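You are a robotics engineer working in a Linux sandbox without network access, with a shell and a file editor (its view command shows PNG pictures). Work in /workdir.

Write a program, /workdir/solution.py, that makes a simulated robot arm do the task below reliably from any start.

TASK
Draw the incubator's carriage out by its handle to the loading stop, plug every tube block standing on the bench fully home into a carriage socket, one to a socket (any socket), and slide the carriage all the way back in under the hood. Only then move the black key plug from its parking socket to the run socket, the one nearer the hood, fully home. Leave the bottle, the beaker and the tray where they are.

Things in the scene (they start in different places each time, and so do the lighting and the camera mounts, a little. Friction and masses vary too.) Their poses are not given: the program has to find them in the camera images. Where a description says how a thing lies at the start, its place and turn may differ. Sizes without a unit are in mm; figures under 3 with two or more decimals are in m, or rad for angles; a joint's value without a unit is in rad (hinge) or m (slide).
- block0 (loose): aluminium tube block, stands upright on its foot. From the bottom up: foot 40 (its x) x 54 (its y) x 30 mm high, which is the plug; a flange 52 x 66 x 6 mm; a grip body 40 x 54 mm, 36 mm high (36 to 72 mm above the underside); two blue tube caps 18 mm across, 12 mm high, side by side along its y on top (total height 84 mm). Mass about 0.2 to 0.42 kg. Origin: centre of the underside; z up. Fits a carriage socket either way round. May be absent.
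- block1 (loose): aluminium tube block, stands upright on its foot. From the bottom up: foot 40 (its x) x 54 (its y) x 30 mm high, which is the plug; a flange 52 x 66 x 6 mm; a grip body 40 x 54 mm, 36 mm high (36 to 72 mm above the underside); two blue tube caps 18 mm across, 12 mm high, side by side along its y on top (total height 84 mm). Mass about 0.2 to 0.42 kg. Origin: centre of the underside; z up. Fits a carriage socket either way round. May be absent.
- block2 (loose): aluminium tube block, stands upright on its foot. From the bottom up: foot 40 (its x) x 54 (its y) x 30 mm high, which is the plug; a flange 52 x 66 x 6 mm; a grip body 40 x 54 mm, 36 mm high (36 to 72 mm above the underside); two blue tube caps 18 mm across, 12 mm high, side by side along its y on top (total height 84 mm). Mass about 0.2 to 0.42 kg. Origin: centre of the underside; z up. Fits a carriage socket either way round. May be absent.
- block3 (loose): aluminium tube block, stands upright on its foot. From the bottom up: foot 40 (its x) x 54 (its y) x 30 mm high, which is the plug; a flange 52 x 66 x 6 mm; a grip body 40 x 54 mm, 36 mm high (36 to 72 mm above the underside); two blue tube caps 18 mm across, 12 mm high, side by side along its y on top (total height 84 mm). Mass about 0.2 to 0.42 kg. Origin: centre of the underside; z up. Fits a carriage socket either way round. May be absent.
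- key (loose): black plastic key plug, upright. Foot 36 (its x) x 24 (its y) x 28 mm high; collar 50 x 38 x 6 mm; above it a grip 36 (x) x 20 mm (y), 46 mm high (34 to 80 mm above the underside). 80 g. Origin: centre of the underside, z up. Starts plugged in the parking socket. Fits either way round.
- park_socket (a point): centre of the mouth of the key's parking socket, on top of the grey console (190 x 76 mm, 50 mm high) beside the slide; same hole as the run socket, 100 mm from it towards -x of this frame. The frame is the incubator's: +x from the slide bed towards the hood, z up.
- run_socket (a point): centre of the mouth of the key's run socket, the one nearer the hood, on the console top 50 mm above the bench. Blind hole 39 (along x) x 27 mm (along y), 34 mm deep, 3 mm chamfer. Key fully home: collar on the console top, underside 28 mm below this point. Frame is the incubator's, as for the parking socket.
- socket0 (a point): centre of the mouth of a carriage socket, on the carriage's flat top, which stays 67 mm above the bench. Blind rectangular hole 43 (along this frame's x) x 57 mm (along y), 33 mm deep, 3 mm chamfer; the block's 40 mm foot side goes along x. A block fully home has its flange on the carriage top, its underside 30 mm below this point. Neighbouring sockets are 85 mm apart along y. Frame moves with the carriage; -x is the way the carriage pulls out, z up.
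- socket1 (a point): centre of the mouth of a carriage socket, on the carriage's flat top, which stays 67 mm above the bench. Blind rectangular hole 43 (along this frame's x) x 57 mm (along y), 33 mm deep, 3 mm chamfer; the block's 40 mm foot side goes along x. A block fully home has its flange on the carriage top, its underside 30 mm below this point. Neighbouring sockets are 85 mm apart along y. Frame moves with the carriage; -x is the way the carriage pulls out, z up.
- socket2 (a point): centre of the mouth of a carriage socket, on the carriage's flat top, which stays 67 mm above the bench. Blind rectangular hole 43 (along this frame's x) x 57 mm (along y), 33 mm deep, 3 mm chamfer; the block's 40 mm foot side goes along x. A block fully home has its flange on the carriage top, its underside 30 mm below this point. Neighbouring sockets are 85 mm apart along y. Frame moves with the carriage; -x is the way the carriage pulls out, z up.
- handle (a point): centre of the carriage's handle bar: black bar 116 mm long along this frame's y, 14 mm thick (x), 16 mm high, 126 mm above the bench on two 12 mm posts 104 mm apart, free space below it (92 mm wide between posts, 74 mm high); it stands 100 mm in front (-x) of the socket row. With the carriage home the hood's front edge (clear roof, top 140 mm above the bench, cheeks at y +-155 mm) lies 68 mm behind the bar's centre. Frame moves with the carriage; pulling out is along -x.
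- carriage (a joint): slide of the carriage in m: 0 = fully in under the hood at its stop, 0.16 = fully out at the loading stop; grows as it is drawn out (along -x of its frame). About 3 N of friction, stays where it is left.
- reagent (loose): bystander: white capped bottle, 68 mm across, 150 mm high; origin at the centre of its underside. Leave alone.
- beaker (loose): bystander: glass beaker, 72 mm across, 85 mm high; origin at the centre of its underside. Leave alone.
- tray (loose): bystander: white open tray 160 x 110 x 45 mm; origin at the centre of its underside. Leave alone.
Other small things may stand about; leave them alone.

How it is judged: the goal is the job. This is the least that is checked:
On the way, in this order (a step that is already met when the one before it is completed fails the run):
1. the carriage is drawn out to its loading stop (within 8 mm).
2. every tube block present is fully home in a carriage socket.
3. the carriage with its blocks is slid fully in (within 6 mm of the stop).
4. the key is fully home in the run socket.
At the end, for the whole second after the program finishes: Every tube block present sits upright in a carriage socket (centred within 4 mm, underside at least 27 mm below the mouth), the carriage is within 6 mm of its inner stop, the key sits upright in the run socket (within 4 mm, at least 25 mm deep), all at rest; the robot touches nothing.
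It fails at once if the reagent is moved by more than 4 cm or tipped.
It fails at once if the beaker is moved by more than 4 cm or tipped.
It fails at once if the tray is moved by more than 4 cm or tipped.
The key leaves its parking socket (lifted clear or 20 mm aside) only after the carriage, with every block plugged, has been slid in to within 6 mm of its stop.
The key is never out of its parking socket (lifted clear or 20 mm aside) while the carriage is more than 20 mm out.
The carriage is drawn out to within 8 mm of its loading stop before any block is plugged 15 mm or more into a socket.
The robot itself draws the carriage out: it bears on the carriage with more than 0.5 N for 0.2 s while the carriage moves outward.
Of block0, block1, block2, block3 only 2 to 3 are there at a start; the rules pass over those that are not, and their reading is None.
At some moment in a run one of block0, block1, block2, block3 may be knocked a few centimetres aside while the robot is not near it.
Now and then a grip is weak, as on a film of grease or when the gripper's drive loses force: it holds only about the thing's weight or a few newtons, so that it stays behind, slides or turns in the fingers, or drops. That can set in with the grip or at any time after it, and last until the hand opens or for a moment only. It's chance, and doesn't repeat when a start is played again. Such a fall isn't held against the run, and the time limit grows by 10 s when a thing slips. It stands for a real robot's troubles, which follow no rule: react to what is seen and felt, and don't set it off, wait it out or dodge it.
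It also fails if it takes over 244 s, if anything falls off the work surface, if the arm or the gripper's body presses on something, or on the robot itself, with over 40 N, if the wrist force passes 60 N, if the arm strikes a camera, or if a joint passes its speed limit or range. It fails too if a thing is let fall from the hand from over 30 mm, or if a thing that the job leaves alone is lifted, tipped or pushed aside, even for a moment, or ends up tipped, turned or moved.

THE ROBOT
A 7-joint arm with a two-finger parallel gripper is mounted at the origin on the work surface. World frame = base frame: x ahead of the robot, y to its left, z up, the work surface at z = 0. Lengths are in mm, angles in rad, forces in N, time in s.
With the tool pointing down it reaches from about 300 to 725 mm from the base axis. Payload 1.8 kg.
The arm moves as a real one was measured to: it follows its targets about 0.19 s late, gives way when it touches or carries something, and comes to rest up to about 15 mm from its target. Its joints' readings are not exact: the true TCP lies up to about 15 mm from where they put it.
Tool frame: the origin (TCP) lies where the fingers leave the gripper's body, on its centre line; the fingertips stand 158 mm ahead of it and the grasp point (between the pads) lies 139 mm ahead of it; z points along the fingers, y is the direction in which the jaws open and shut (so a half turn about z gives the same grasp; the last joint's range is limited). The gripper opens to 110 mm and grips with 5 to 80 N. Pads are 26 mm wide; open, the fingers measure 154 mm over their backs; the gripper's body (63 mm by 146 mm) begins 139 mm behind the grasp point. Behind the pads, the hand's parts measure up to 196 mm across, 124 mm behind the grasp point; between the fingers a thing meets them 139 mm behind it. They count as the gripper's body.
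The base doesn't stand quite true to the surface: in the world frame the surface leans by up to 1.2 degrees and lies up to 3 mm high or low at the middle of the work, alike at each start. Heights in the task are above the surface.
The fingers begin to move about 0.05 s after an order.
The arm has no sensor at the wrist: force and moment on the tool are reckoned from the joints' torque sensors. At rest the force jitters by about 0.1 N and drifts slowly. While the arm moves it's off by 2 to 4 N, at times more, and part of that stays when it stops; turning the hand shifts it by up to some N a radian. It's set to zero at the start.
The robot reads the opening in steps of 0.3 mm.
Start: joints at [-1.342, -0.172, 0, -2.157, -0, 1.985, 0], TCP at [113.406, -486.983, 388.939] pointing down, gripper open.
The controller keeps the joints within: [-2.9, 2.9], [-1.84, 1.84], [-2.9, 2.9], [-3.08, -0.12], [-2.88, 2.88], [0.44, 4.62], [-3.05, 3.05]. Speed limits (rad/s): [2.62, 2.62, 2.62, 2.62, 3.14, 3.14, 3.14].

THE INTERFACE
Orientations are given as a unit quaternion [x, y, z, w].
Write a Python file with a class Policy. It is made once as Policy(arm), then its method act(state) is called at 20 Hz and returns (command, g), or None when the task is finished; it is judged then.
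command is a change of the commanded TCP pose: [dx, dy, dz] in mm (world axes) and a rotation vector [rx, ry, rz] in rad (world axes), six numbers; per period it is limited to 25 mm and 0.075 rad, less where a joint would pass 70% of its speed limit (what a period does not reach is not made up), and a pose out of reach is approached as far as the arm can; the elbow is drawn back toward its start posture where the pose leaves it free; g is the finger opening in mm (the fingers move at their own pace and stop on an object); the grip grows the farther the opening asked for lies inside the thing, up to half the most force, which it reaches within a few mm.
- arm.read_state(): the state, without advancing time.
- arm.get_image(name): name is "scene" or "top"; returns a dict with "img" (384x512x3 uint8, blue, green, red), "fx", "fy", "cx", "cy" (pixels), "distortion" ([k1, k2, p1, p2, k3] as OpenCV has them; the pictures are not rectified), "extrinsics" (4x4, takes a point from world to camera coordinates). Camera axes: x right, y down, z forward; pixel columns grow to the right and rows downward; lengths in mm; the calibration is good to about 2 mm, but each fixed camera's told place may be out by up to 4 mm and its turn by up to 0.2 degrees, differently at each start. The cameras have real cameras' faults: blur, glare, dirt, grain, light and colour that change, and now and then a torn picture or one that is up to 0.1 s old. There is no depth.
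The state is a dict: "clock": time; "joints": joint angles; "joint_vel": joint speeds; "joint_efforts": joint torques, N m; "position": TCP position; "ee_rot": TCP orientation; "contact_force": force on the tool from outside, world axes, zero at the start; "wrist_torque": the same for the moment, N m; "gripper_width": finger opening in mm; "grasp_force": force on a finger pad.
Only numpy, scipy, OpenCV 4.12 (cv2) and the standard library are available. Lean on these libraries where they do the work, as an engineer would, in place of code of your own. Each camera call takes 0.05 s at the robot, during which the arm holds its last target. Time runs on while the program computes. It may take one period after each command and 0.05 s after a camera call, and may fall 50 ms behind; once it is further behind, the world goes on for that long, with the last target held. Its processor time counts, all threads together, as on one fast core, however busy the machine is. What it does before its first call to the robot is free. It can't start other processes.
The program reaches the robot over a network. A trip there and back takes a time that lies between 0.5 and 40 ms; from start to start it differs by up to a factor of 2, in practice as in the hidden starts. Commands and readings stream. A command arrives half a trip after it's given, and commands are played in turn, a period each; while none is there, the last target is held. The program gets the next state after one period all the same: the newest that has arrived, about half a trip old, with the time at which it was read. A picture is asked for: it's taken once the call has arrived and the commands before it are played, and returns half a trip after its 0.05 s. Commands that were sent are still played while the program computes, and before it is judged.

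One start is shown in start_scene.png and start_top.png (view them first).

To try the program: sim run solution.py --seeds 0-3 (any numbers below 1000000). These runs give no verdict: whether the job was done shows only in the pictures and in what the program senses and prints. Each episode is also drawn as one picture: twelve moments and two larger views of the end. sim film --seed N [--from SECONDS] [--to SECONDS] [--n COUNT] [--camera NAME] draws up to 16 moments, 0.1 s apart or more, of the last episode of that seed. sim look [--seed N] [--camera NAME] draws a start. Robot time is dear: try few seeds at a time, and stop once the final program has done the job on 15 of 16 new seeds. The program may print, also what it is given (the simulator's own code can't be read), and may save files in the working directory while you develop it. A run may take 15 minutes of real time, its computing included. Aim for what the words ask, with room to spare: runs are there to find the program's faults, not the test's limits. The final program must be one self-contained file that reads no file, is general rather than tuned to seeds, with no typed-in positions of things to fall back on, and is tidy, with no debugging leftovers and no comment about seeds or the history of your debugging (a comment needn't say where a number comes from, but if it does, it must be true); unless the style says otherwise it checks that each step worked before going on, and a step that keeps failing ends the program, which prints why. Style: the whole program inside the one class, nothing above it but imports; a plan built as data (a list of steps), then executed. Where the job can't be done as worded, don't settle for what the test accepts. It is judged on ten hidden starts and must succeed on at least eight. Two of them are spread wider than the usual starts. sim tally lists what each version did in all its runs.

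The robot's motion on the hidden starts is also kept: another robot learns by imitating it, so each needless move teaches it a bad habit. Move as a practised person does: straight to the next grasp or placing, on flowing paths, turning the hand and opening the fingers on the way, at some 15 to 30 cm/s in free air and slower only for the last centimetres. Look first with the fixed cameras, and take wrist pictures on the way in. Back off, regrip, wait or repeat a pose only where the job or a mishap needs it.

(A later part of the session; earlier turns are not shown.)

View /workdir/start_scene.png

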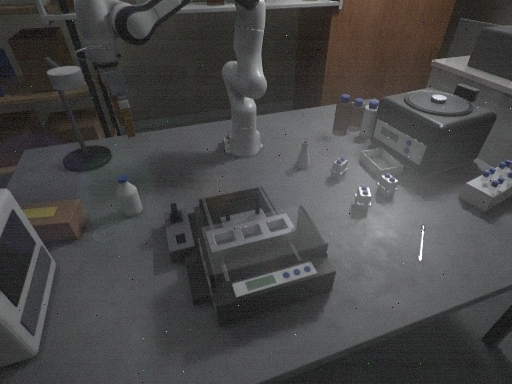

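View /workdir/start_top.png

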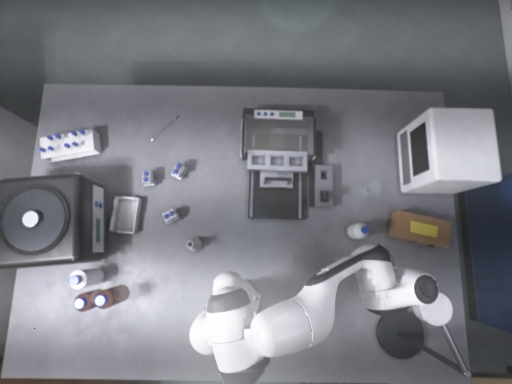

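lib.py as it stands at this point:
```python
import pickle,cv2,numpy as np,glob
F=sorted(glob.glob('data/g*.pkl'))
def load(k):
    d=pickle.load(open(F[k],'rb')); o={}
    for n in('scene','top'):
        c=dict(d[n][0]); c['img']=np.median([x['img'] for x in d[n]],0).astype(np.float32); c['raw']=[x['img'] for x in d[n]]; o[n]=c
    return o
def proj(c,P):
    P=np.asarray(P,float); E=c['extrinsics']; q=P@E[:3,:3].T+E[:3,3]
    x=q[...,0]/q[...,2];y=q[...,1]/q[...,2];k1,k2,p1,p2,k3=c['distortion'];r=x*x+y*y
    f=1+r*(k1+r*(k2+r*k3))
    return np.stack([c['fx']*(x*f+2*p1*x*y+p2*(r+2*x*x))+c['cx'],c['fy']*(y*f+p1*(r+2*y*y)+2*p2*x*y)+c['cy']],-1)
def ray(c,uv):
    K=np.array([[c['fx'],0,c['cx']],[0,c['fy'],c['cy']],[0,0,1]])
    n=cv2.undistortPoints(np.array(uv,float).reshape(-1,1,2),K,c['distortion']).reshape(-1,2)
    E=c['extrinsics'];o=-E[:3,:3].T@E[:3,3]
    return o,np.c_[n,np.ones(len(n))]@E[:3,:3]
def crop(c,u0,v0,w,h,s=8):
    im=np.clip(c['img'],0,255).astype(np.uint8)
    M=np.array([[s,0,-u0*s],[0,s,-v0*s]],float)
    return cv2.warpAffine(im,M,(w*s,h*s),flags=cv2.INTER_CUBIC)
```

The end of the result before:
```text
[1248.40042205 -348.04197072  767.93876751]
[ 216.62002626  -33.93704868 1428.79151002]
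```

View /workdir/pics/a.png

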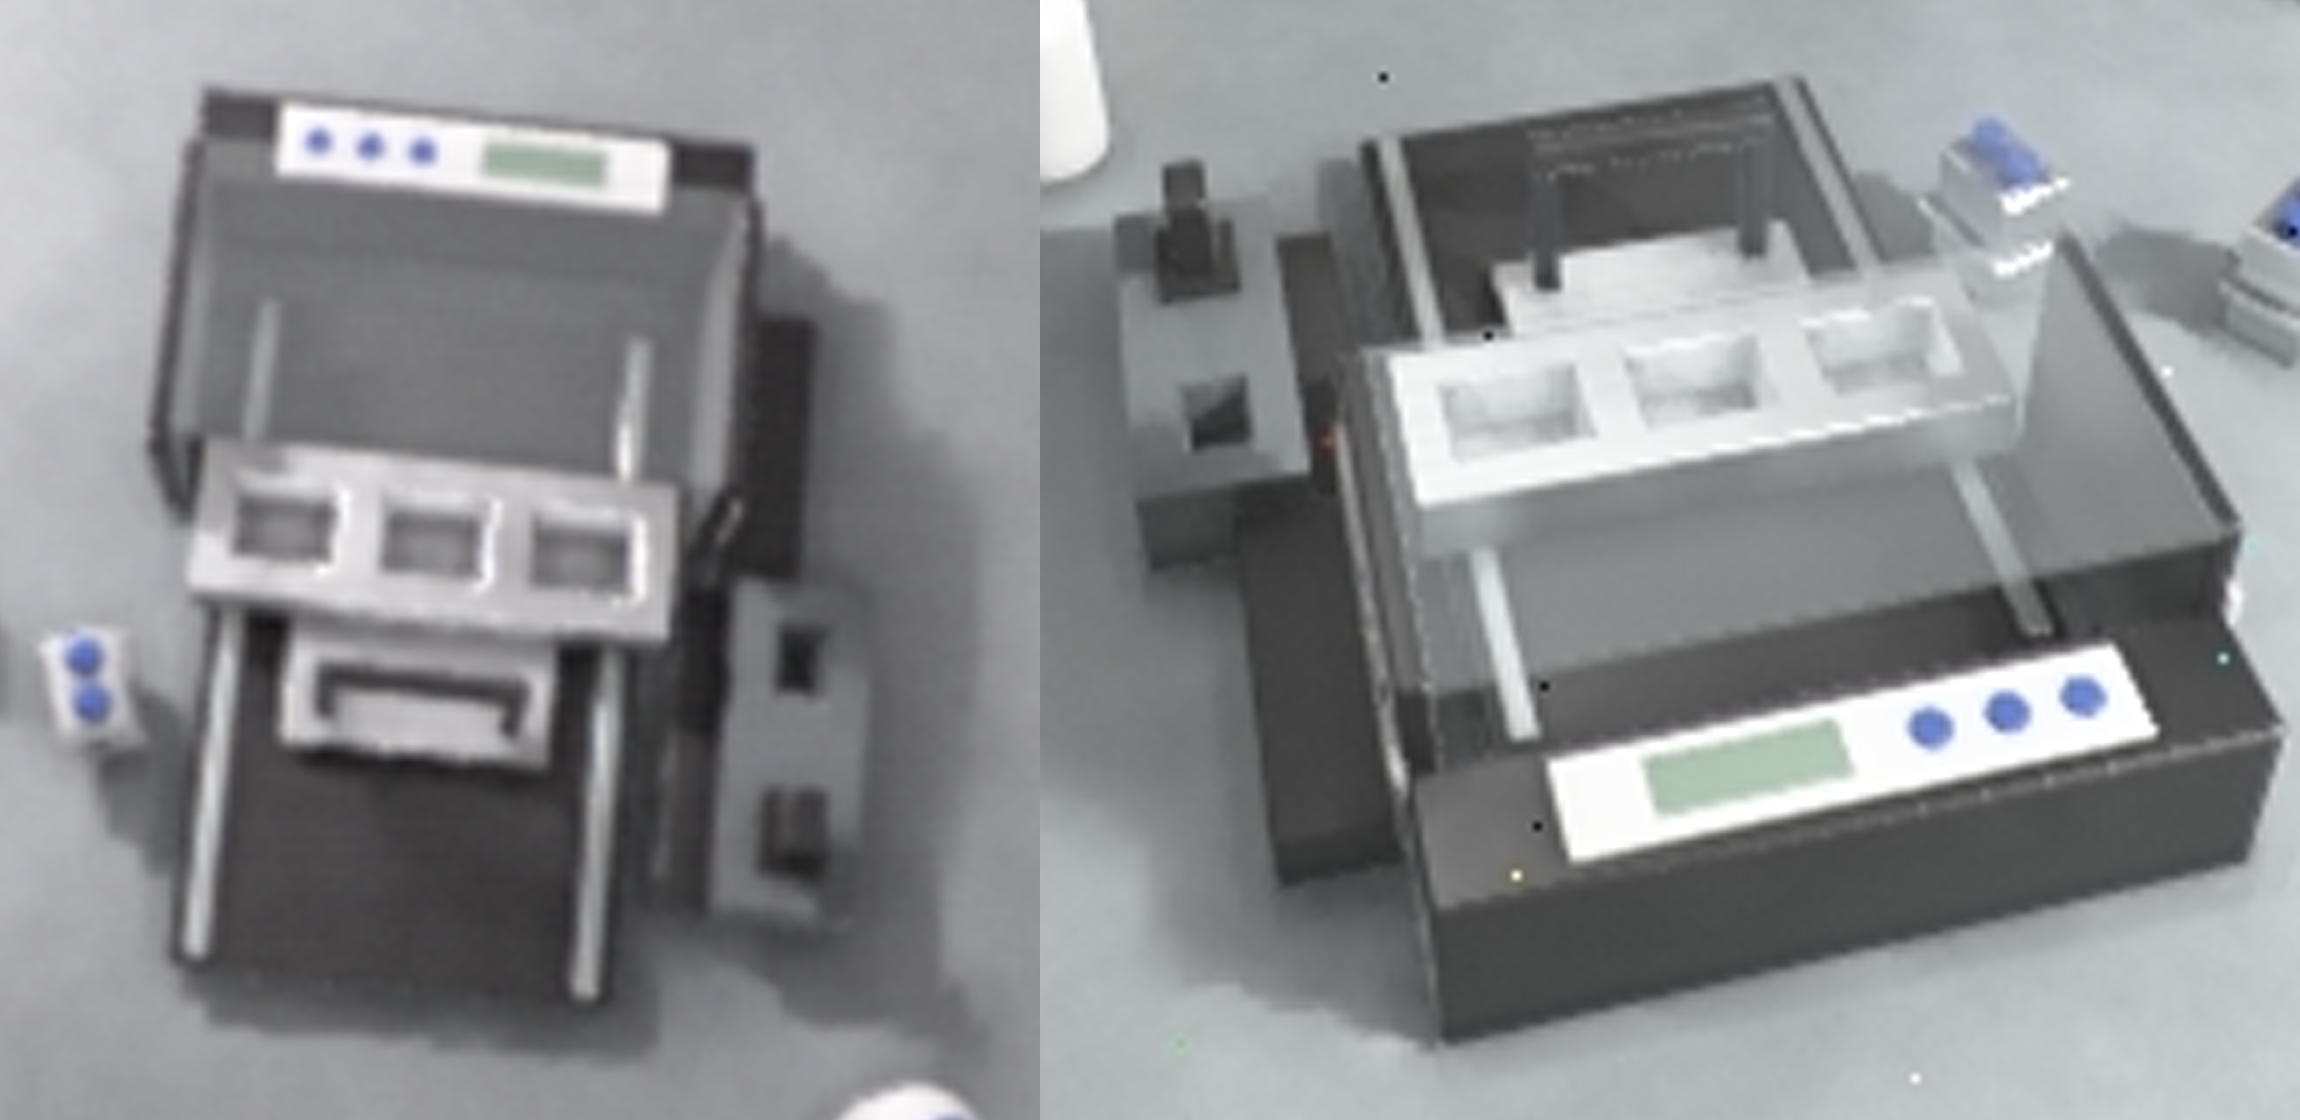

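```bash
cd /workdir; cat > tri.py <<'E'
from lib import *
d=load(13)
P={'pan++':((280,102),(2157,735)),'pan+-':((670,143),(1571,861)),'pan--':((665,213),(1548,762)),'pan-+':((275,172),(2113,645)),
'b1':((319,141),(2083,696)),'b2':((370,146),(2007,712)),'b3':((422,151),(1931,728)),
'd++':((485,142),(1853,775)),'d+-':((608,153),(1657,815)),'d--':((606,187),(1642,757)),'d-+':((482,175),(1835,717)),
'c++':((210,438),(2012,398)),'c+-':((680,484),(1420,503)),'c--':((670,635),(1388,355)),'c-+':((190,585),(1958,260)),
'bed+':((175,962),(1803,76)),'bed-':((607,1005),(1362,143)),
'con++':((738,583),(1306,472)),'con+-':((872,597),(1140,497)),'con--':((850,915),(1115,217)),'con-+':((712,900),(1268,195)),
'run':((803,655),(1215,412)),'key':((805,812),(1183,185)),'h+':((315,667),(1768,115)),'h-':((533,690),(1530,145)),
'hou+':((205,90),(2283,728)),'hou-':((755,147),(1440,905)),'r-+':((196,957),(1785,80)),'r--':((585,998),(1388,140)),'r++':((268,300),(2040,635)),'r+-':((640,340),(1525,738)),
't+':((283,738),(1787,220)),'t-':((545,765),(1492,263)),'hood+':((150,445),(2070,235)),'hood-':((738,505),(1340,350)),'s1':((440,538),(1695,375))}
X={}
for k,(a,b) in P.items():
    R=[ray(d['top'],(210+a[0]/8,95+a[1]/8)),ray(d['scene'],(170+(b[0]-1040)/7,180+b[1]/7))]
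    A=0;B=0
    for o,v in R:
        v=v[0]/np.linalg.norm(v);M=np.eye(3)-np.outer(v,v);A=A+M;B=B+M@o
    X[k]=np.linalg.solve(A,B),np.linalg.norm(M@(np.linalg.solve(A,B)-o))
ey=X['pan++'][0]-X['pan+-'][0]+X['c++'][0]-X['c+-'][0]+X['bed+'][0]-X['bed-'][0];yaw=np.arctan2(-ey[0],ey[1]);print(yaw,X['s1'])
c,s=np.cos(yaw),np.sin(yaw);R=np.array([[c,-s,0],[s,c,0],[0,0,1]])
for k,(x,e) in X.items(): print(k,np.round((x-X['s1'][0]*[1,1,0])@R,1),round(e,1))
E
python3 tri.py
```

```text
-0.09529704838600893 (array([ 607.03771097, -112.29546632,   63.96061501]), np.float64(0.6665565307046543))
pan++ [242.2 115.2  87.4] 2.5
pan+- [ 241.5 -107.9   91.1] 0.2
pan-- [ 199.  -108.    89.4] 0.6
pan-+ [199.7 114.6  86.6] 1.3
b1 [220.5  92.3  89.6] 0.3
b2 [220.4  62.6  89.9] 0.7
b3 [220.4  32.7  90.4] 0.7
d++ [231.1  -1.8  88.7] 0.4
d+- [231.2 -73.7  90.8] 0.7
d-- [208.7 -73.8  94.1] 0.6
d-+ [208.7  -1.8  93.1] 0.3
c++ [ 45.5 135.3  60.5] 1.4
c+- [  45.9 -132.1   66.4] 0.0
c-- [ -43.1 -132.9   67.5] 0.1
c-+ [-42.1 138.7  64.8] 0.9
bed+ [-249.7  125.5   21.6] 0.9
bed- [-249.4 -120.4   23.4] 0.6
con++ [  -2.6 -174.7   44.7] 2.1
con+- [  -3.3 -248.7   48.3] 0.6
con-- [-188.3 -248.7   51. ] 0.9
con-+ [-187.8 -172.4   49.5] 1.9
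run [ -42.6 -211.9   51.5] 0.4
key [-142.6 -210.6  102.2] 1.5
h+ [-96.6  60.9 126.7] 1.3
h- [-97.4 -54.2 131.1] 0.2
hou+ [247.8 161.4  83. ] 0.3
hou- [ 245.6 -155.9   89.4] 1.4
r-+ [-245.9  113.8   23.9] 0.9
r-- [-246.8 -107.1   24.9] 0.1
r++ [145.7 113.1  25. ] 1.6
r+- [ 144.3 -107.4   28.1] 0.7
t+ [-118.6   77.7   37.5] 0.4
t- [-119.5  -72.2   41.5] 0.6
hood+ [ 17.3 164.4 127.2] 0.6
hood- [  15.8 -155.5  133.8] 0.2
s1 [ 0.  0. 64.] 0.7
```

```bash
cd /workdir; cat > inc.py <<'E'
from lib import *
from scipy.optimize import least_squares
from scipy.spatial.transform import Rotation as Rot
from scipy.ndimage import map_coordinates, gaussian_filter1d
def rect(x0,x1,y0,y1,z,sign,sides='xXyY',name=''):
    # travel counter-clockwise; sign +1: inside brighter
    c={'x':((x0,y1),(x0,y0)),'y':((x0,y0),(x1,y0)),'X':((x1,y0),(x1,y1)),'Y':((x1,y1),(x0,y1))}
    return [((*c[s][0],z),(*c[s][1],z),sign,name+s) for s in sides]
def ortho(c,R,t,xs,ys,z):
    X,Y=np.meshgrid(xs,ys,indexing='ij');P=np.stack([X,Y,0*X+z],-1)@R.T+t
    uv=proj(c,P).astype(np.float32)
    return cv2.remap(c['img'],uv[...,0],uv[...,1],cv2.INTER_CUBIC)
def coarse(d):
    xs=np.arange(550,1100,4.);ys=np.arange(-450,300,4.)
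    O=[ortho(c,np.eye(3),np.zeros(3),xs,ys,90) for c in d.values()]
    best=(-9,)
    for yaw in np.radians(np.arange(-40,41,2.5)):
        U,V=np.meshgrid(np.arange(-25,26)*4.,np.arange(-42,43)*4.,indexing='ij')
        x=U*np.cos(yaw)+V*np.sin(yaw);y=-U*np.sin(yaw)+V*np.cos(yaw)
        T=((abs(x)<21)&(abs(y)<110))*1.;T[(abs(x)<11)&(abs(y+41)<36)]=.6
        for b in(30,60,90):T[np.hypot(x,y-b)<8]=.3
        m=((abs(x)<30)&(abs(y)<145)).astype(np.float32)
        T=cv2.GaussianBlur(T.astype(np.float32),(0,0),1)
        S=sum(np.nan_to_num(cv2.matchTemplate(o[...,2].copy(),T,cv2.TM_CCOEFF_NORMED,mask=m),posinf=0,neginf=0) for o in O)
        i,j=np.unravel_index(S.argmax(),S.shape)
        if S[i,j]>best[0]:best=(S[i,j],xs[i+25]-172*np.cos(yaw),ys[j+42]-172*np.sin(yaw),yaw)
    return best
def measure(c,A,B,sign,r):
    a,b=proj(c,A),proj(c,B);t=b-a;n=np.stack([t[:,1],-t[:,0]],1);n/=np.linalg.norm(n,axis=1)[:,None]
    f=np.linspace(0,1,9);o=np.arange(-r-1,r+1.01,.25)
    P=a[:,None,None]+f[None,:,None,None]*t[:,None,None]+o[None,None,:,None]*n[:,None,None]
    P=P.reshape(len(a),-1,2).astype(np.float32)
    prof=cv2.remap(c['gray'],P[...,0],P[...,1],cv2.INTER_CUBIC).reshape(len(a),9,-1).mean(1)
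    g=gaussian_filter1d(prof,1.5,order=1,axis=1)*4
    g=np.where(sign[:,None]==0,abs(g),g*sign[:,None])
    k=g[:,4:-4].argmax(1)+4;i=np.arange(len(a));l,m,u=g[i,k-1],g[i,k],g[i,k+1]
    ok=(m>l)&(m>=u)&(m>2)
    off=o[k]+.25*np.clip((l-u)/(2*(l-2*m+u)-1e-9),-1,1)
    return (a+b)/2+off[:,None]*n,n,np.where(ok,m,0)
def split(E,L=35,trim=5):
    A=[];B=[];S=[];N=[]
    for a,b,s,nm in E:
        a=np.array(a,float);b=np.array(b,float);l=np.linalg.norm(b-a);u=(b-a)/l;k=max(1,int(round(l/L)))
        q=np.linspace(trim,l-trim,k+1)
        for i in range(k):A.append(a+u*q[i]);B.append(a+u*q[i+1]);S.append(s);N.append(nm)
    return np.array(A),np.array(B),np.array(S),np.array(N)
E
cat > t1.py <<'E'
from inc import *
import time
E0=rect(151,194,-111,111,90,1,name='pan')+rect(-298,-60,-123,123,22,-1,'x',name='bed')+rect(-295,-200,106,115,26,1,'yY',name='rl')+rect(-295,-200,-115,-106,26,1,'yY',name='rr')+rect(-110,-70,-227,-199,50,-1,name='run')
A,B,S,N=split(E0);out=[]
acc={}
for k in range(16):
    d=load(k);t0=time.time();b=coarse(d)
    for c in d.values():c['gray']=c['img'].mean(2)
    p=np.array([b[1],b[2],0,b[3],0,0,0,0,0.])
    def pose(p,i):return Rot.from_euler('zyx',p[3:6]).as_matrix(),p[:3]+p[6:9]*(1 if i else -1)
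    for r in(4,3,2,1.5,1.5):
        M=[]
        for i,c in enumerate(d.values()):
            R,t=pose(p,i);M.append(measure(c,A@R.T+t,B@R.T+t,S,r))
        def res(p):
            o=[]
            for i,c in enumerate(d.values()):
                R,t=pose(p,i);q,n,w=M[i];o.append(((proj(c,(A+B)/2@R.T+t)-q)*n).sum(1)*np.minimum(w/10,1)/.3)
            return np.r_[o[0],o[1],p[6:9]/3,p[4:6]/.02]
        s=least_squares(res,p,loss='soft_l1',x_scale=[1,1,1,.003,.003,.003,1,1,1]);p=s.x
    print(k,np.round(b,2),np.round(p[:3],1),np.round(np.degrees(p[3:6]),2),np.round(p[6:],1),round(s.cost),round(time.time()-t0,2))
    out.append(p)
    for i,(n,c) in enumerate(d.items()):
        R,t=pose(p,i)
        for z in(22,50,90):
            acc.setdefault((n,z),[]).append(ortho(c,R,t,np.arange(230,-330,-.8),np.arange(200,-280,-.8),z))
np.save('p0.npy',out)
rows=[]
for n in('top','scene'):
    r=[]
    for z in(22,50,90):
        im=np.clip(np.mean(acc[n,z],0)*1.3,0,255).astype(np.uint8)
        for x in range(-300,230,50):cv2.putText(im,'-%d'%x if x>=0 else '-(%d)'%x,(0,int((230-x)/.8)+3),0,.35,(0,0,255))
        for y in range(-250,200,50):cv2.putText(im,'|%d'%y,(int((200-y)/.8)-1,10),0,.35,(0,0,255))
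        r.append(im)
    rows.append(np.hstack(r))
cv2.imwrite('pics/a.png',np.vstack(rows))
E
python3 t1.py
```

View /workdir/pics/a.png

```text
0 [ 1.6200e+00  7.2347e+02 -4.5000e-01  1.3000e-01] [ 7.186e+02 -7.000e-01  5.400e+00] [ 7.8   0.43 -0.33] [-5.3  3.1  6.5] 32 2.25
1 [ 1.4400e+00  6.9261e+02 -2.0013e+02 -1.7000e-01] [ 692.  -205.4    7.4] [-8.45  0.66 -0.27] [2.9 0.7 1.5] 41 2.45
2 [ 1.6100e+00  6.9947e+02 -7.5550e+01 -1.3000e-01] [698.3 -78.1   6.1] [-7.1   0.21 -0.24] [1.6 0.3 3.8] 35 2.25
3 [  1.81 714.   -46.     0.  ] [713.1 -49.2   4. ] [ 1.32  0.16 -0.35] [-1.3 -0.5  1.9] 37 2.98
4 [ 1.8000e+00  7.1547e+02 -1.3555e+02 -1.3000e-01] [ 714.3 -136.3    4.8] [-7.22  0.43 -0.25] [-1.3 -0.8  0.5] 35 3.01
5 [ 1.7900e+00  7.1016e+02  3.3500e+01 -4.0000e-02] [708.2  37.6   4.2] [-3.63  0.39 -0.64] [-2.6  1.1  2.2] 30 2.66
6 [ 1.8700e+00  6.2216e+02 -5.4500e+01 -4.0000e-02] [623.3 -57.1   1.9] [-2.15  0.19 -0.26] [-0.7 -1.  -1.2] 35 2.95
7 [ 1.7800e+00  6.9865e+02 -3.9010e+01 -9.0000e-02] [697.7 -39.1   3.5] [-4.79  0.48 -0.4 ] [-0.4 -1.3  1.1] 38 2.03
8 [ 1.6700e+00  6.5865e+02 -1.6990e+01  9.0000e-02] [658.8 -15.6   1.7] [ 4.69  0.12 -0.43] [-2.9  0.5  1.3] 29 2.11
9 [ 1.5900e+00  7.1865e+02 -1.0499e+02  9.0000e-02] [ 710.7 -106.4   24.7] [ 4.8   0.16 -0.46] [-8.6  0.9 19.4] 64 2.26
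10 [ 1.7600e+00  7.4347e+02 -1.2755e+02 -1.3000e-01] [ 743.4 -129.7    3.3] [-6.14  0.2  -0.37] [-1.6 -1.8  1.3] 36 1.99
11 [ 1.7600e+00  6.5947e+02 -2.0355e+02 -1.3000e-01] [ 657.8 -200.4    3.8] [-7.99  0.62 -0.48] [-0.8  1.6  3.4] 54 1.92
12 [ 1.6200e+00  6.8665e+02 -7.1010e+01 -9.0000e-02] [684.4 -73.8   6.8] [-4.21  0.05 -0.51] [0.1 1.4 2.2] 27 2.69
13 [ 1.8300e+00  6.5465e+02 -1.1501e+02 -9.0000e-02] [ 653.  -113.9    2.7] [-5.53  0.22 -0.57] [-1.5  1.2  3.5] 24 2.03
14 [ 1.8200e+00  7.3065e+02 -7.6990e+01  9.0000e-02] [719.7 -80.2  23.7] [ 6.33  0.32 -0.48] [-11.5   1.2  20.7] 70 2.06
15 [ 1.8500e+00  6.9947e+02 -1.4355e+02 -1.3000e-01] [ 696.  -143.8    5.8] [-7.85  0.45 -0.36] [-1.9  1.5  5.9] 31 1.87
```

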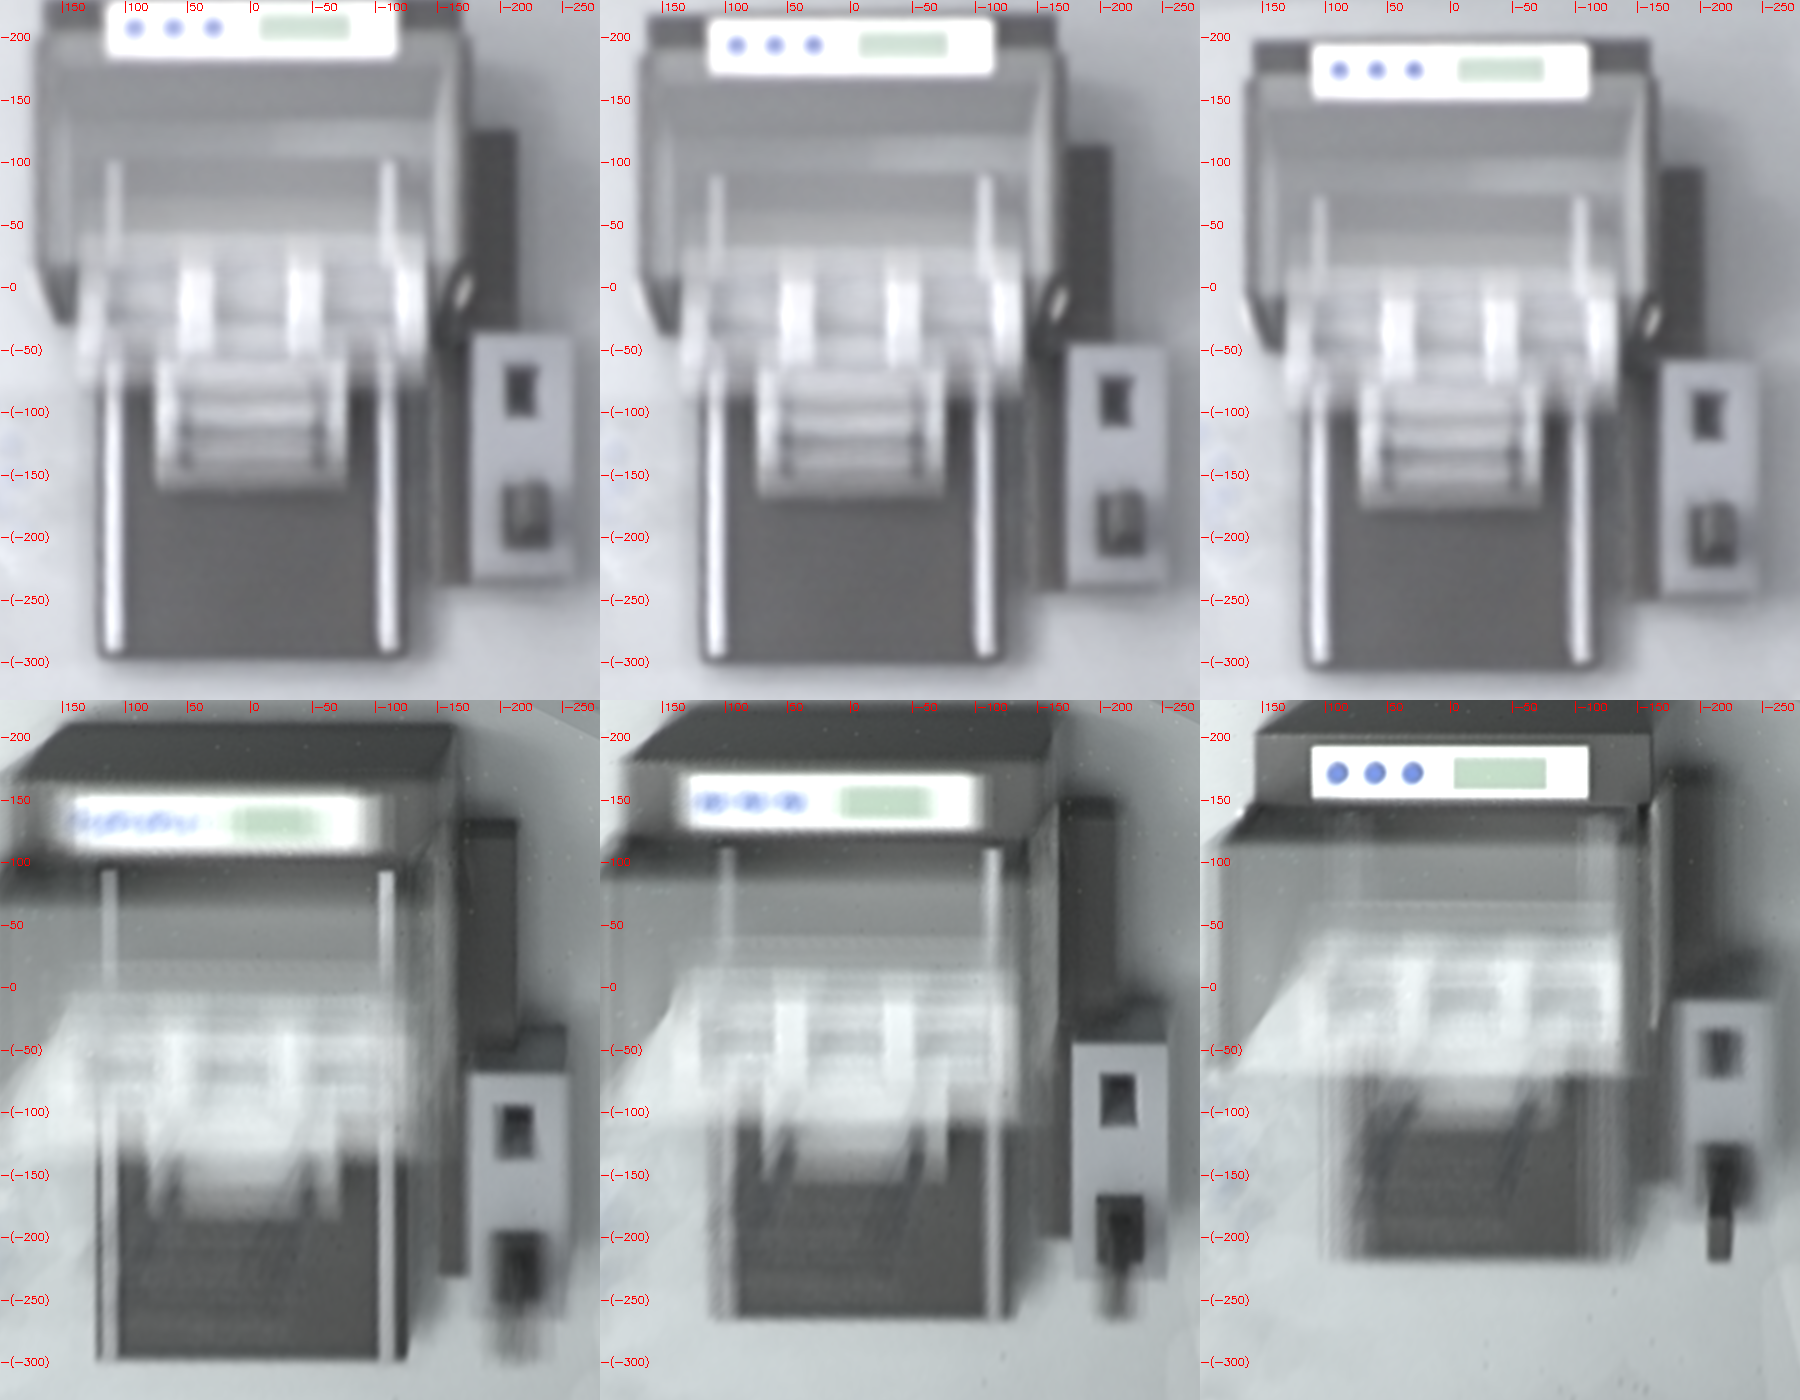

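```bash
cd /workdir; cat > ba.py <<'E'
from inc import *
import scipy.sparse as sp
D0=dict(px=172.5,phx=22,phy=110,pz=90,hx=200,hy=157,bx=-298,by=123,bz=22,ry=110,rw=5,rz=26,r0=-293,r1=95,cx=-140,cy=-213,khx=44,khy=133,tx=-119,ty=75,tz=40,a=0,b=0,c=0,bt=0,bs=0,dx=172.5,dy=-40,dhx=11,dhy=36)
def model(D,cam):
    g=type('o',(),D);top=cam=='top'
    E=rect(g.px-g.phx,g.px+g.phx,-g.phy,g.phy,g.pz,1,name='pan')
    E+=rect(g.dx-g.dhx,g.dx+g.dhx,g.dy-g.dhy,g.dy+g.dhy,g.pz+.5,-1,name='dis')
    E+=rect(150,g.hx,-g.hy,g.hy,g.pz-2,-1,'Y',name='hou')
    E+=rect(g.bx,-200,-g.by,g.by,0 if top else g.bz,-1,'x',name='bed')+rect(g.bx,-200,-g.by,g.by,g.bz,-1,'Y',name='bed')
    for y,n in((g.ry,'rl'),(-g.ry,'rr')):
        E+=rect(-290,-190,y-g.rw,y+g.rw,g.rz,1,'yY',name=n)
    E+=rect(g.cx-95,g.cx+95,g.cy-38,g.cy+38,50,1,'XY',name='con')+rect(g.cx-95,g.cx+95,g.cy-38,g.cy+38,50,0,'xy',name='con')
    E+=rect(g.cx+50-21,g.cx+50+21,g.cy-15,g.cy+15,49,-1,name='run')
    C=rect(-g.khx,g.khx,-g.khy,g.khy,67,1,'Xy',name='car')+rect(g.tx,-70,-g.ty,g.ty,g.tz,1,'xyY',name='ton')
    if top:
        C+=rect(-107,-93,-45,45,134,-1,'X',name='han')+rect(-107,-93,-45,45,118,-1,'x',name='han')
    for y in(-85,0,85):C+=rect(-23,23,y-30,y+30,65.5,-1,name='sock')
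    return E,C
cams=['scene','top']
PL={}
def pts(D,cam):
    E,C=model(D,cam)
    if cam not in PL:
        PL[cam]=[max(1,int(round(np.linalg.norm(np.subtract(a,b))/35))) for a,b,_,_ in E+C]
    A=[];B=[];S=[];N=[];K=[]
    for j,((a,b,s,nm),k) in enumerate(zip(E+C,PL[cam])):
        a=np.array(a,float);b=np.array(b,float);l=np.linalg.norm(b-a);u=(b-a)/l;q=np.linspace(5,l-5,k+1)
        for i in range(k):A.append(a+u*q[i]);B.append(a+u*q[i+1]);S.append(s);N.append(nm);K.append(j>=len(E))
    return [np.array(x) for x in(A,B,S,N,K)]
def world(D,p,P,K):
    P=P-K[:,None]*[p[3],0,0]
    T=Rot.from_rotvec([D['b']/1000,-D['a']/1000,0]).as_matrix()
    R=Rot.from_rotvec([0,0,p[2]/100]).as_matrix()
    return (P@R.T+[p[0]-500,p[1],0])@T.T+[500,0,D['c']]
def cam(c,e):
    E=c['extrinsics'];R=Rot.from_rotvec(e[3:]/1000).as_matrix();E2=E.copy();E2[:3,:3]=R@E[:3,:3];E2[:3,3]=R@E[:3,3]+e[:3]
    return {**c,'extrinsics':E2}
if __name__=='__main__':
  p0=np.load('p0.npy');data=[load(k) for k in range(16)];D=dict(D0);D.update(a=6,b=-7,c=2)
  for d in data:
    for c in d.values():c['gray']=c['img'][...,2].copy()
  P=np.zeros((16,16));P[:,0]=p0[:,0];P[:,1]=p0[:,1];P[:,2]=p0[:,3]*100;P[[9,14],0]+=8
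  PT={n:pts(D,n) for n in cams}
  for k,d in enumerate(data):
    sc=[]
    for s in range(-10,100,2):
        P[k,3]=s;v=0
        for n in cams:
            A,B,S,N,K=PT[n];v+=np.sqrt(measure(d[n],world(D,P[k],A[K],K[K]),world(D,P[k],B[K],K[K]),S[K],1)[2]).sum()
        sc.append(v)
    P[k,3]=-10+2*np.argmax(gaussian_filter1d(sc,1.5))
  keys=list(D)
  for r in(2.5,2,1.5,1.5):
    PT={n:pts(D,n) for n in cams}
    M={(k,n):measure(cam(d[n],P[k,4+6*i:10+6*i]),world(D,P[k],PT[n][0],PT[n][4]),world(D,P[k],PT[n][1],PT[n][4]),PT[n][2],r) for k,d in enumerate(data) for i,n in enumerate(cams)}
    def res(x,raw=False):
        D=dict(zip(keys,x));P=x[len(keys):].reshape(16,16);PT={n:pts(D,n) for n in cams};o=[];W={}
        for k,d in enumerate(data):
            for i,n in enumerate(cams):
                A,B,S,N,K=PT[n];q,nn,w=M[k,n]
                e=((proj(cam(d[n],P[k,4+6*i:10+6*i]),world(D,P[k],(A+B)/2,K))-q)*nn).sum(1)-S*D['bt' if i else 'bs']
                o.append(e*np.minimum(w/10,1)/.2)
                for a,b,c in zip(N,e,w):W.setdefault((n,a),[]).append((b,c))
            o.append(P[k,4:]/np.tile([2,2,2,1.7,1.7,1.7],2)*1.5)
        o.append([(D[k]-D0[k])/20 for k in keys]);o.append([(D['px']-172.5)*0+(P[:,3].mean()-smean)])
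        return W if raw else np.concatenate(o)
    smean=P[:,3].mean()
    x=np.r_[[D[k] for k in keys],P.ravel()];m=len(res(x));J=sp.lil_matrix((m,len(x)));J[:,:len(keys)]=1;L=(m-len(keys)-1)//16
    for k in range(16):J[k*L:(k+1)*L,len(keys)+16*k:len(keys)+16*k+16]=1
    smean=0;res0=res
    res=lambda x,raw=False:res0(x,raw) if raw else np.r_[res0(x)[:-1],(x[0]-172.5)]
    from scipy.optimize._numdiff import approx_derivative,group_columns
    G=group_columns(J)
    s=least_squares(res,x,jac=lambda x:approx_derivative(res,x,method='2-point',abs_step=1e-4,sparsity=(J,G)).toarray(),loss='cauchy',max_nfev=15);x=s.x
    D=dict(zip(keys,x));P=x[len(keys):].reshape(16,16);print(s.cost,flush=True)
  print({k:round(float(v),1) for k,v in D.items()})
  np.set_printoptions(suppress=True,linewidth=200,precision=1);print(P)
  for k,v in res(x,True).items():
    v=np.array(v);g=v[:,1]>0;print(k[0],k[1],'ok %.2f str %.0f med %.2f mad %.2f'%(g.mean(),np.median(v[:,1]),np.median(v[g,0]),1.48*np.median(abs(v[g,0]-np.median(v[g,0])))))
  pickle.dump((D,P),open('ba.pkl','wb'))
E
time OMP_NUM_THREADS=1 python3 ba.py
```

```text
1151.5581873263104
1080.8507654936425
1006.9382599233982
1008.8644075017944
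{'px': 172.5, 'phx': 20.3, 'phy': 110.3, 'pz': 95.0, 'hx': 200.0, 'hy': 159.0, 'bx': -297.7, 'by': 126.3, 'bz': 24.7, 'ry': 109.9, 'rw': 5.5, 'rz': 31.3, 'r0': -293.0, 'r1': 95.0, 'cx': -142.3, 'cy': -215.0, 'khx': 45.0, 'khy': 135.5, 'tx': -118.1, 'ty': 74.6, 'tz': 43.5, 'a': -11.4, 'b': -13.3, 'c': -0.6, 'bt': 0.3, 'bs': 0.1, 'dx': 172.1, 'dy': -40.5, 'dhx': 13.4, 'dhy': 37.9}
[[ 723.8   -4.9   13.6   25.    -0.     0.8   -0.4   -0.    -0.2   -0.7   -0.2    0.7   -0.3   -2.5   -5.2    0.5]
 [ 695.7 -207.1  -14.7   25.7   -1.7   -0.7    0.2    6.3   -0.4   -0.5   -0.5   -0.8    1.     0.6   -0.7    0.2]
 [ 697.3  -79.1  -12.4    9.5   -0.3   -0.     1.3    0.5   -0.2   -3.4   -0.2   -0.8    0.2    3.2   -0.1    0.2]
 [ 713.4  -48.6    2.7   36.8    0.    -0.9    0.2   -1.    -0.5   -0.1    0.3   -0.6   -0.1    0.1    0.3    2.8]
 [ 717.6 -136.9  -12.4   45.7    0.1   -0.4   -0.6    2.9    0.    -0.2    0.     0.3    4.    -0.9   -0.     6.9]
 [ 709.5   39.8   -6.4   -4.7    1.     0.1   -4.4    0.4   -4.3    0.2    0.6    0.6   -2.2   -0.2    0.5    0.7]
 [ 622.7  -56.9   -3.5   34.     0.5   -0.    -0.1   -0.2    0.3   -0.4    0.4    0.4    1.2   -0.5    0.5    0.3]
 [ 699.9  -39.9   -8.2   41.1    0.3   -0.4   -0.3    2.3    0.1    0.4    0.2    0.3    1.7   -0.3    0.2   -0.2]
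 [ 658.9  -15.2    8.5   -0.5    0.3    0.1   -0.2   -2.6   -0.3   -0.1    0.2    0.4    0.4   -1.4    0.2    0.7]
 [ 718.6 -107.     8.4   -5.5   -0.3   -2.4   -0.3   -0.8   -0.7   -0.4   -0.2   -0.3   -0.2    3.2   -0.2    0.6]
 [ 744.4 -129.5  -10.5   18.7    0.6   -0.5   -0.2   -0.4    0.5   -0.5    0.7    0.2    3.5   -0.2    0.6    4.5]
 [ 662.5 -202.2  -13.9   49.7   -0.4    0.5   -0.     1.3   -0.5   -0.    -0.6    0.2    0.1   -2.    -1.5    0.2]
 [ 681.6  -72.8   -7.1   47.4   -0.3   -0.3    0.2   -1.    -1.5    0.2   -0.2   -0.6   -0.8    2.8   -0.1    0.1]
 [ 651.1 -113.    -9.6   46.4   -0.2    3.1    0.6   -2.2   -1.4    0.3   -0.1   -0.2   -0.4    0.5   -0.1    0.2]
 [ 729.7  -81.1   11.    21.    -0.5   -0.2   -1.7   -0.3   -0.3    0.    -0.7    0.1   -0.4   -0.1   -0.7   -0.1]
 [ 699.1 -145.7  -13.7   20.4   -0.6    1.4    0.3    0.4    0.     0.    -0.6    0.     0.3   -0.5   -1.3   -0.4]]
scene panx ok 1.00 str 78 med -0.01 mad 0.11
scene panX ok 1.00 str 92 med 0.02 mad 0.14
scene pany ok 1.00 str 101 med 0.09 mad 0.11
scene panY ok 1.00 str 104 med -0.05 mad 0.16
scene disx ok 1.00 str 43 med 0.09 mad 0.14
scene disX ok 1.00 str 38 med 0.08 mad 0.22
scene disy ok 1.00 str 46 med -0.03 mad 0.11
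scene disY ok 1.00 str 48 med 0.01 mad 0.16
scene houY ok 1.00 str 47 med -0.13 mad 0.27
scene bedx ok 1.00 str 48 med 0.01 mad 0.07
scene bedY ok 0.96 str 53 med -0.20 mad 0.25
scene rly ok 0.98 str 45 med -0.03 mad 0.12
scene rlY ok 0.92 str 39 med 0.01 mad 0.12
scene rry ok 1.00 str 50 med 0.05 mad 0.10
scene rrY ok 1.00 str 47 med 0.05 mad 0.14
scene conX ok 1.00 str 38 med -0.02 mad 0.04
scene conY ok 0.94 str 46 med 0.01 mad 0.09
scene conx ok 0.88 str 13 med -0.60 mad 0.20
scene cony ok 0.97 str 20 med 0.08 mad 0.17
scene runx ok 1.00 str 33 med 0.13 mad 0.10
scene runX ok 1.00 str 43 med -0.05 mad 0.06
scene runy ok 1.00 str 52 med -0.65 mad 0.29
scene runY ok 1.00 str 45 med 0.32 mad 0.25
scene carX ok 1.00 str 50 med -0.00 mad 0.09
scene cary ok 0.88 str 44 med -0.07 mad 0.41
scene tonx ok 1.00 str 44 med -0.02 mad 0.08
scene tony ok 1.00 str 47 med -0.02 mad 0.06
scene tonY ok 1.00 str 56 med -0.01 mad 0.06
scene sockx ok 1.00 str 20 med -0.01 mad 0.16
scene sockX ok 0.98 str 29 med 0.01 mad 0.13
scene socky ok 1.00 str 32 med -0.09 mad 0.30
scene sockY ok 1.00 str 28 med 0.28 mad 0.24
top panx ok 1.00 str 54 med -0.00 mad 0.18
top panX ok 1.00 str 55 med -0.02 mad 0.13
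top pany ok 1.00 str 70 med -0.06 mad 0.19
top panY ok 1.00 str 67 med -0.17 mad 0.14
top disx ok 1.00 str 30 med -0.43 mad 0.12
top disX ok 1.00 str 22 med -0.03 mad 0.08
top disy ok 1.00 str 35 med 0.15 mad 0.11
top disY ok 1.00 str 37 med -0.06 mad 0.21
top houY ok 1.00 str 30 med 0.72 mad 0.35
top bedx ok 0.84 str 25 med -0.01 mad 0.19
top bedY ok 1.00 str 28 med 0.12 mad 0.13
top rly ok 1.00 str 55 med -0.06 mad 0.12
top rlY ok 1.00 str 60 med -0.12 mad 0.13
top rry ok 1.00 str 54 med 0.00 mad 0.13
top rrY ok 1.00 str 59 med -0.03 mad 0.18
top conX ok 1.00 str 25 med -0.08 mad 0.12
top conY ok 1.00 str 37 med 0.30 mad 0.20
top conx ok 0.84 str 14 med -0.10 mad 0.12
top cony ok 0.95 str 14 med 0.31 mad 0.19
top runx ok 1.00 str 36 med 0.01 mad 0.12
top runX ok 1.00 str 29 med 0.34 mad 0.09
top runy ok 1.00 str 34 med -0.67 mad 0.21
top runY ok 1.00 str 38 med -0.02 mad 0.10
top carX ok 1.00 str 36 med -0.01 mad 0.14
top cary ok 1.00 str 59 med 0.03 mad 0.11
top tonx ok 1.00 str 55 med 0.00 mad 0.13
top tony ok 1.00 str 61 med 0.09 mad 0.09
top tonY ok 1.00 str 65 med -0.08 mad 0.16
top hanX ok 1.00 str 46 med -0.06 mad 0.09
top hanx ok 1.00 str 46 med -0.33 mad 0.11
top sockx ok 1.00 str 32 med 0.08 mad 0.13
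top sockX ok 0.80 str 22 med -0.41 mad 0.86
top socky ok 1.00 str 40 med 0.08 mad 0.29
top sockY ok 1.00 str 37 med 0.05 mad 0.26

real	0m30.980s
user	0m29.439s
sys	0m1.481s
```

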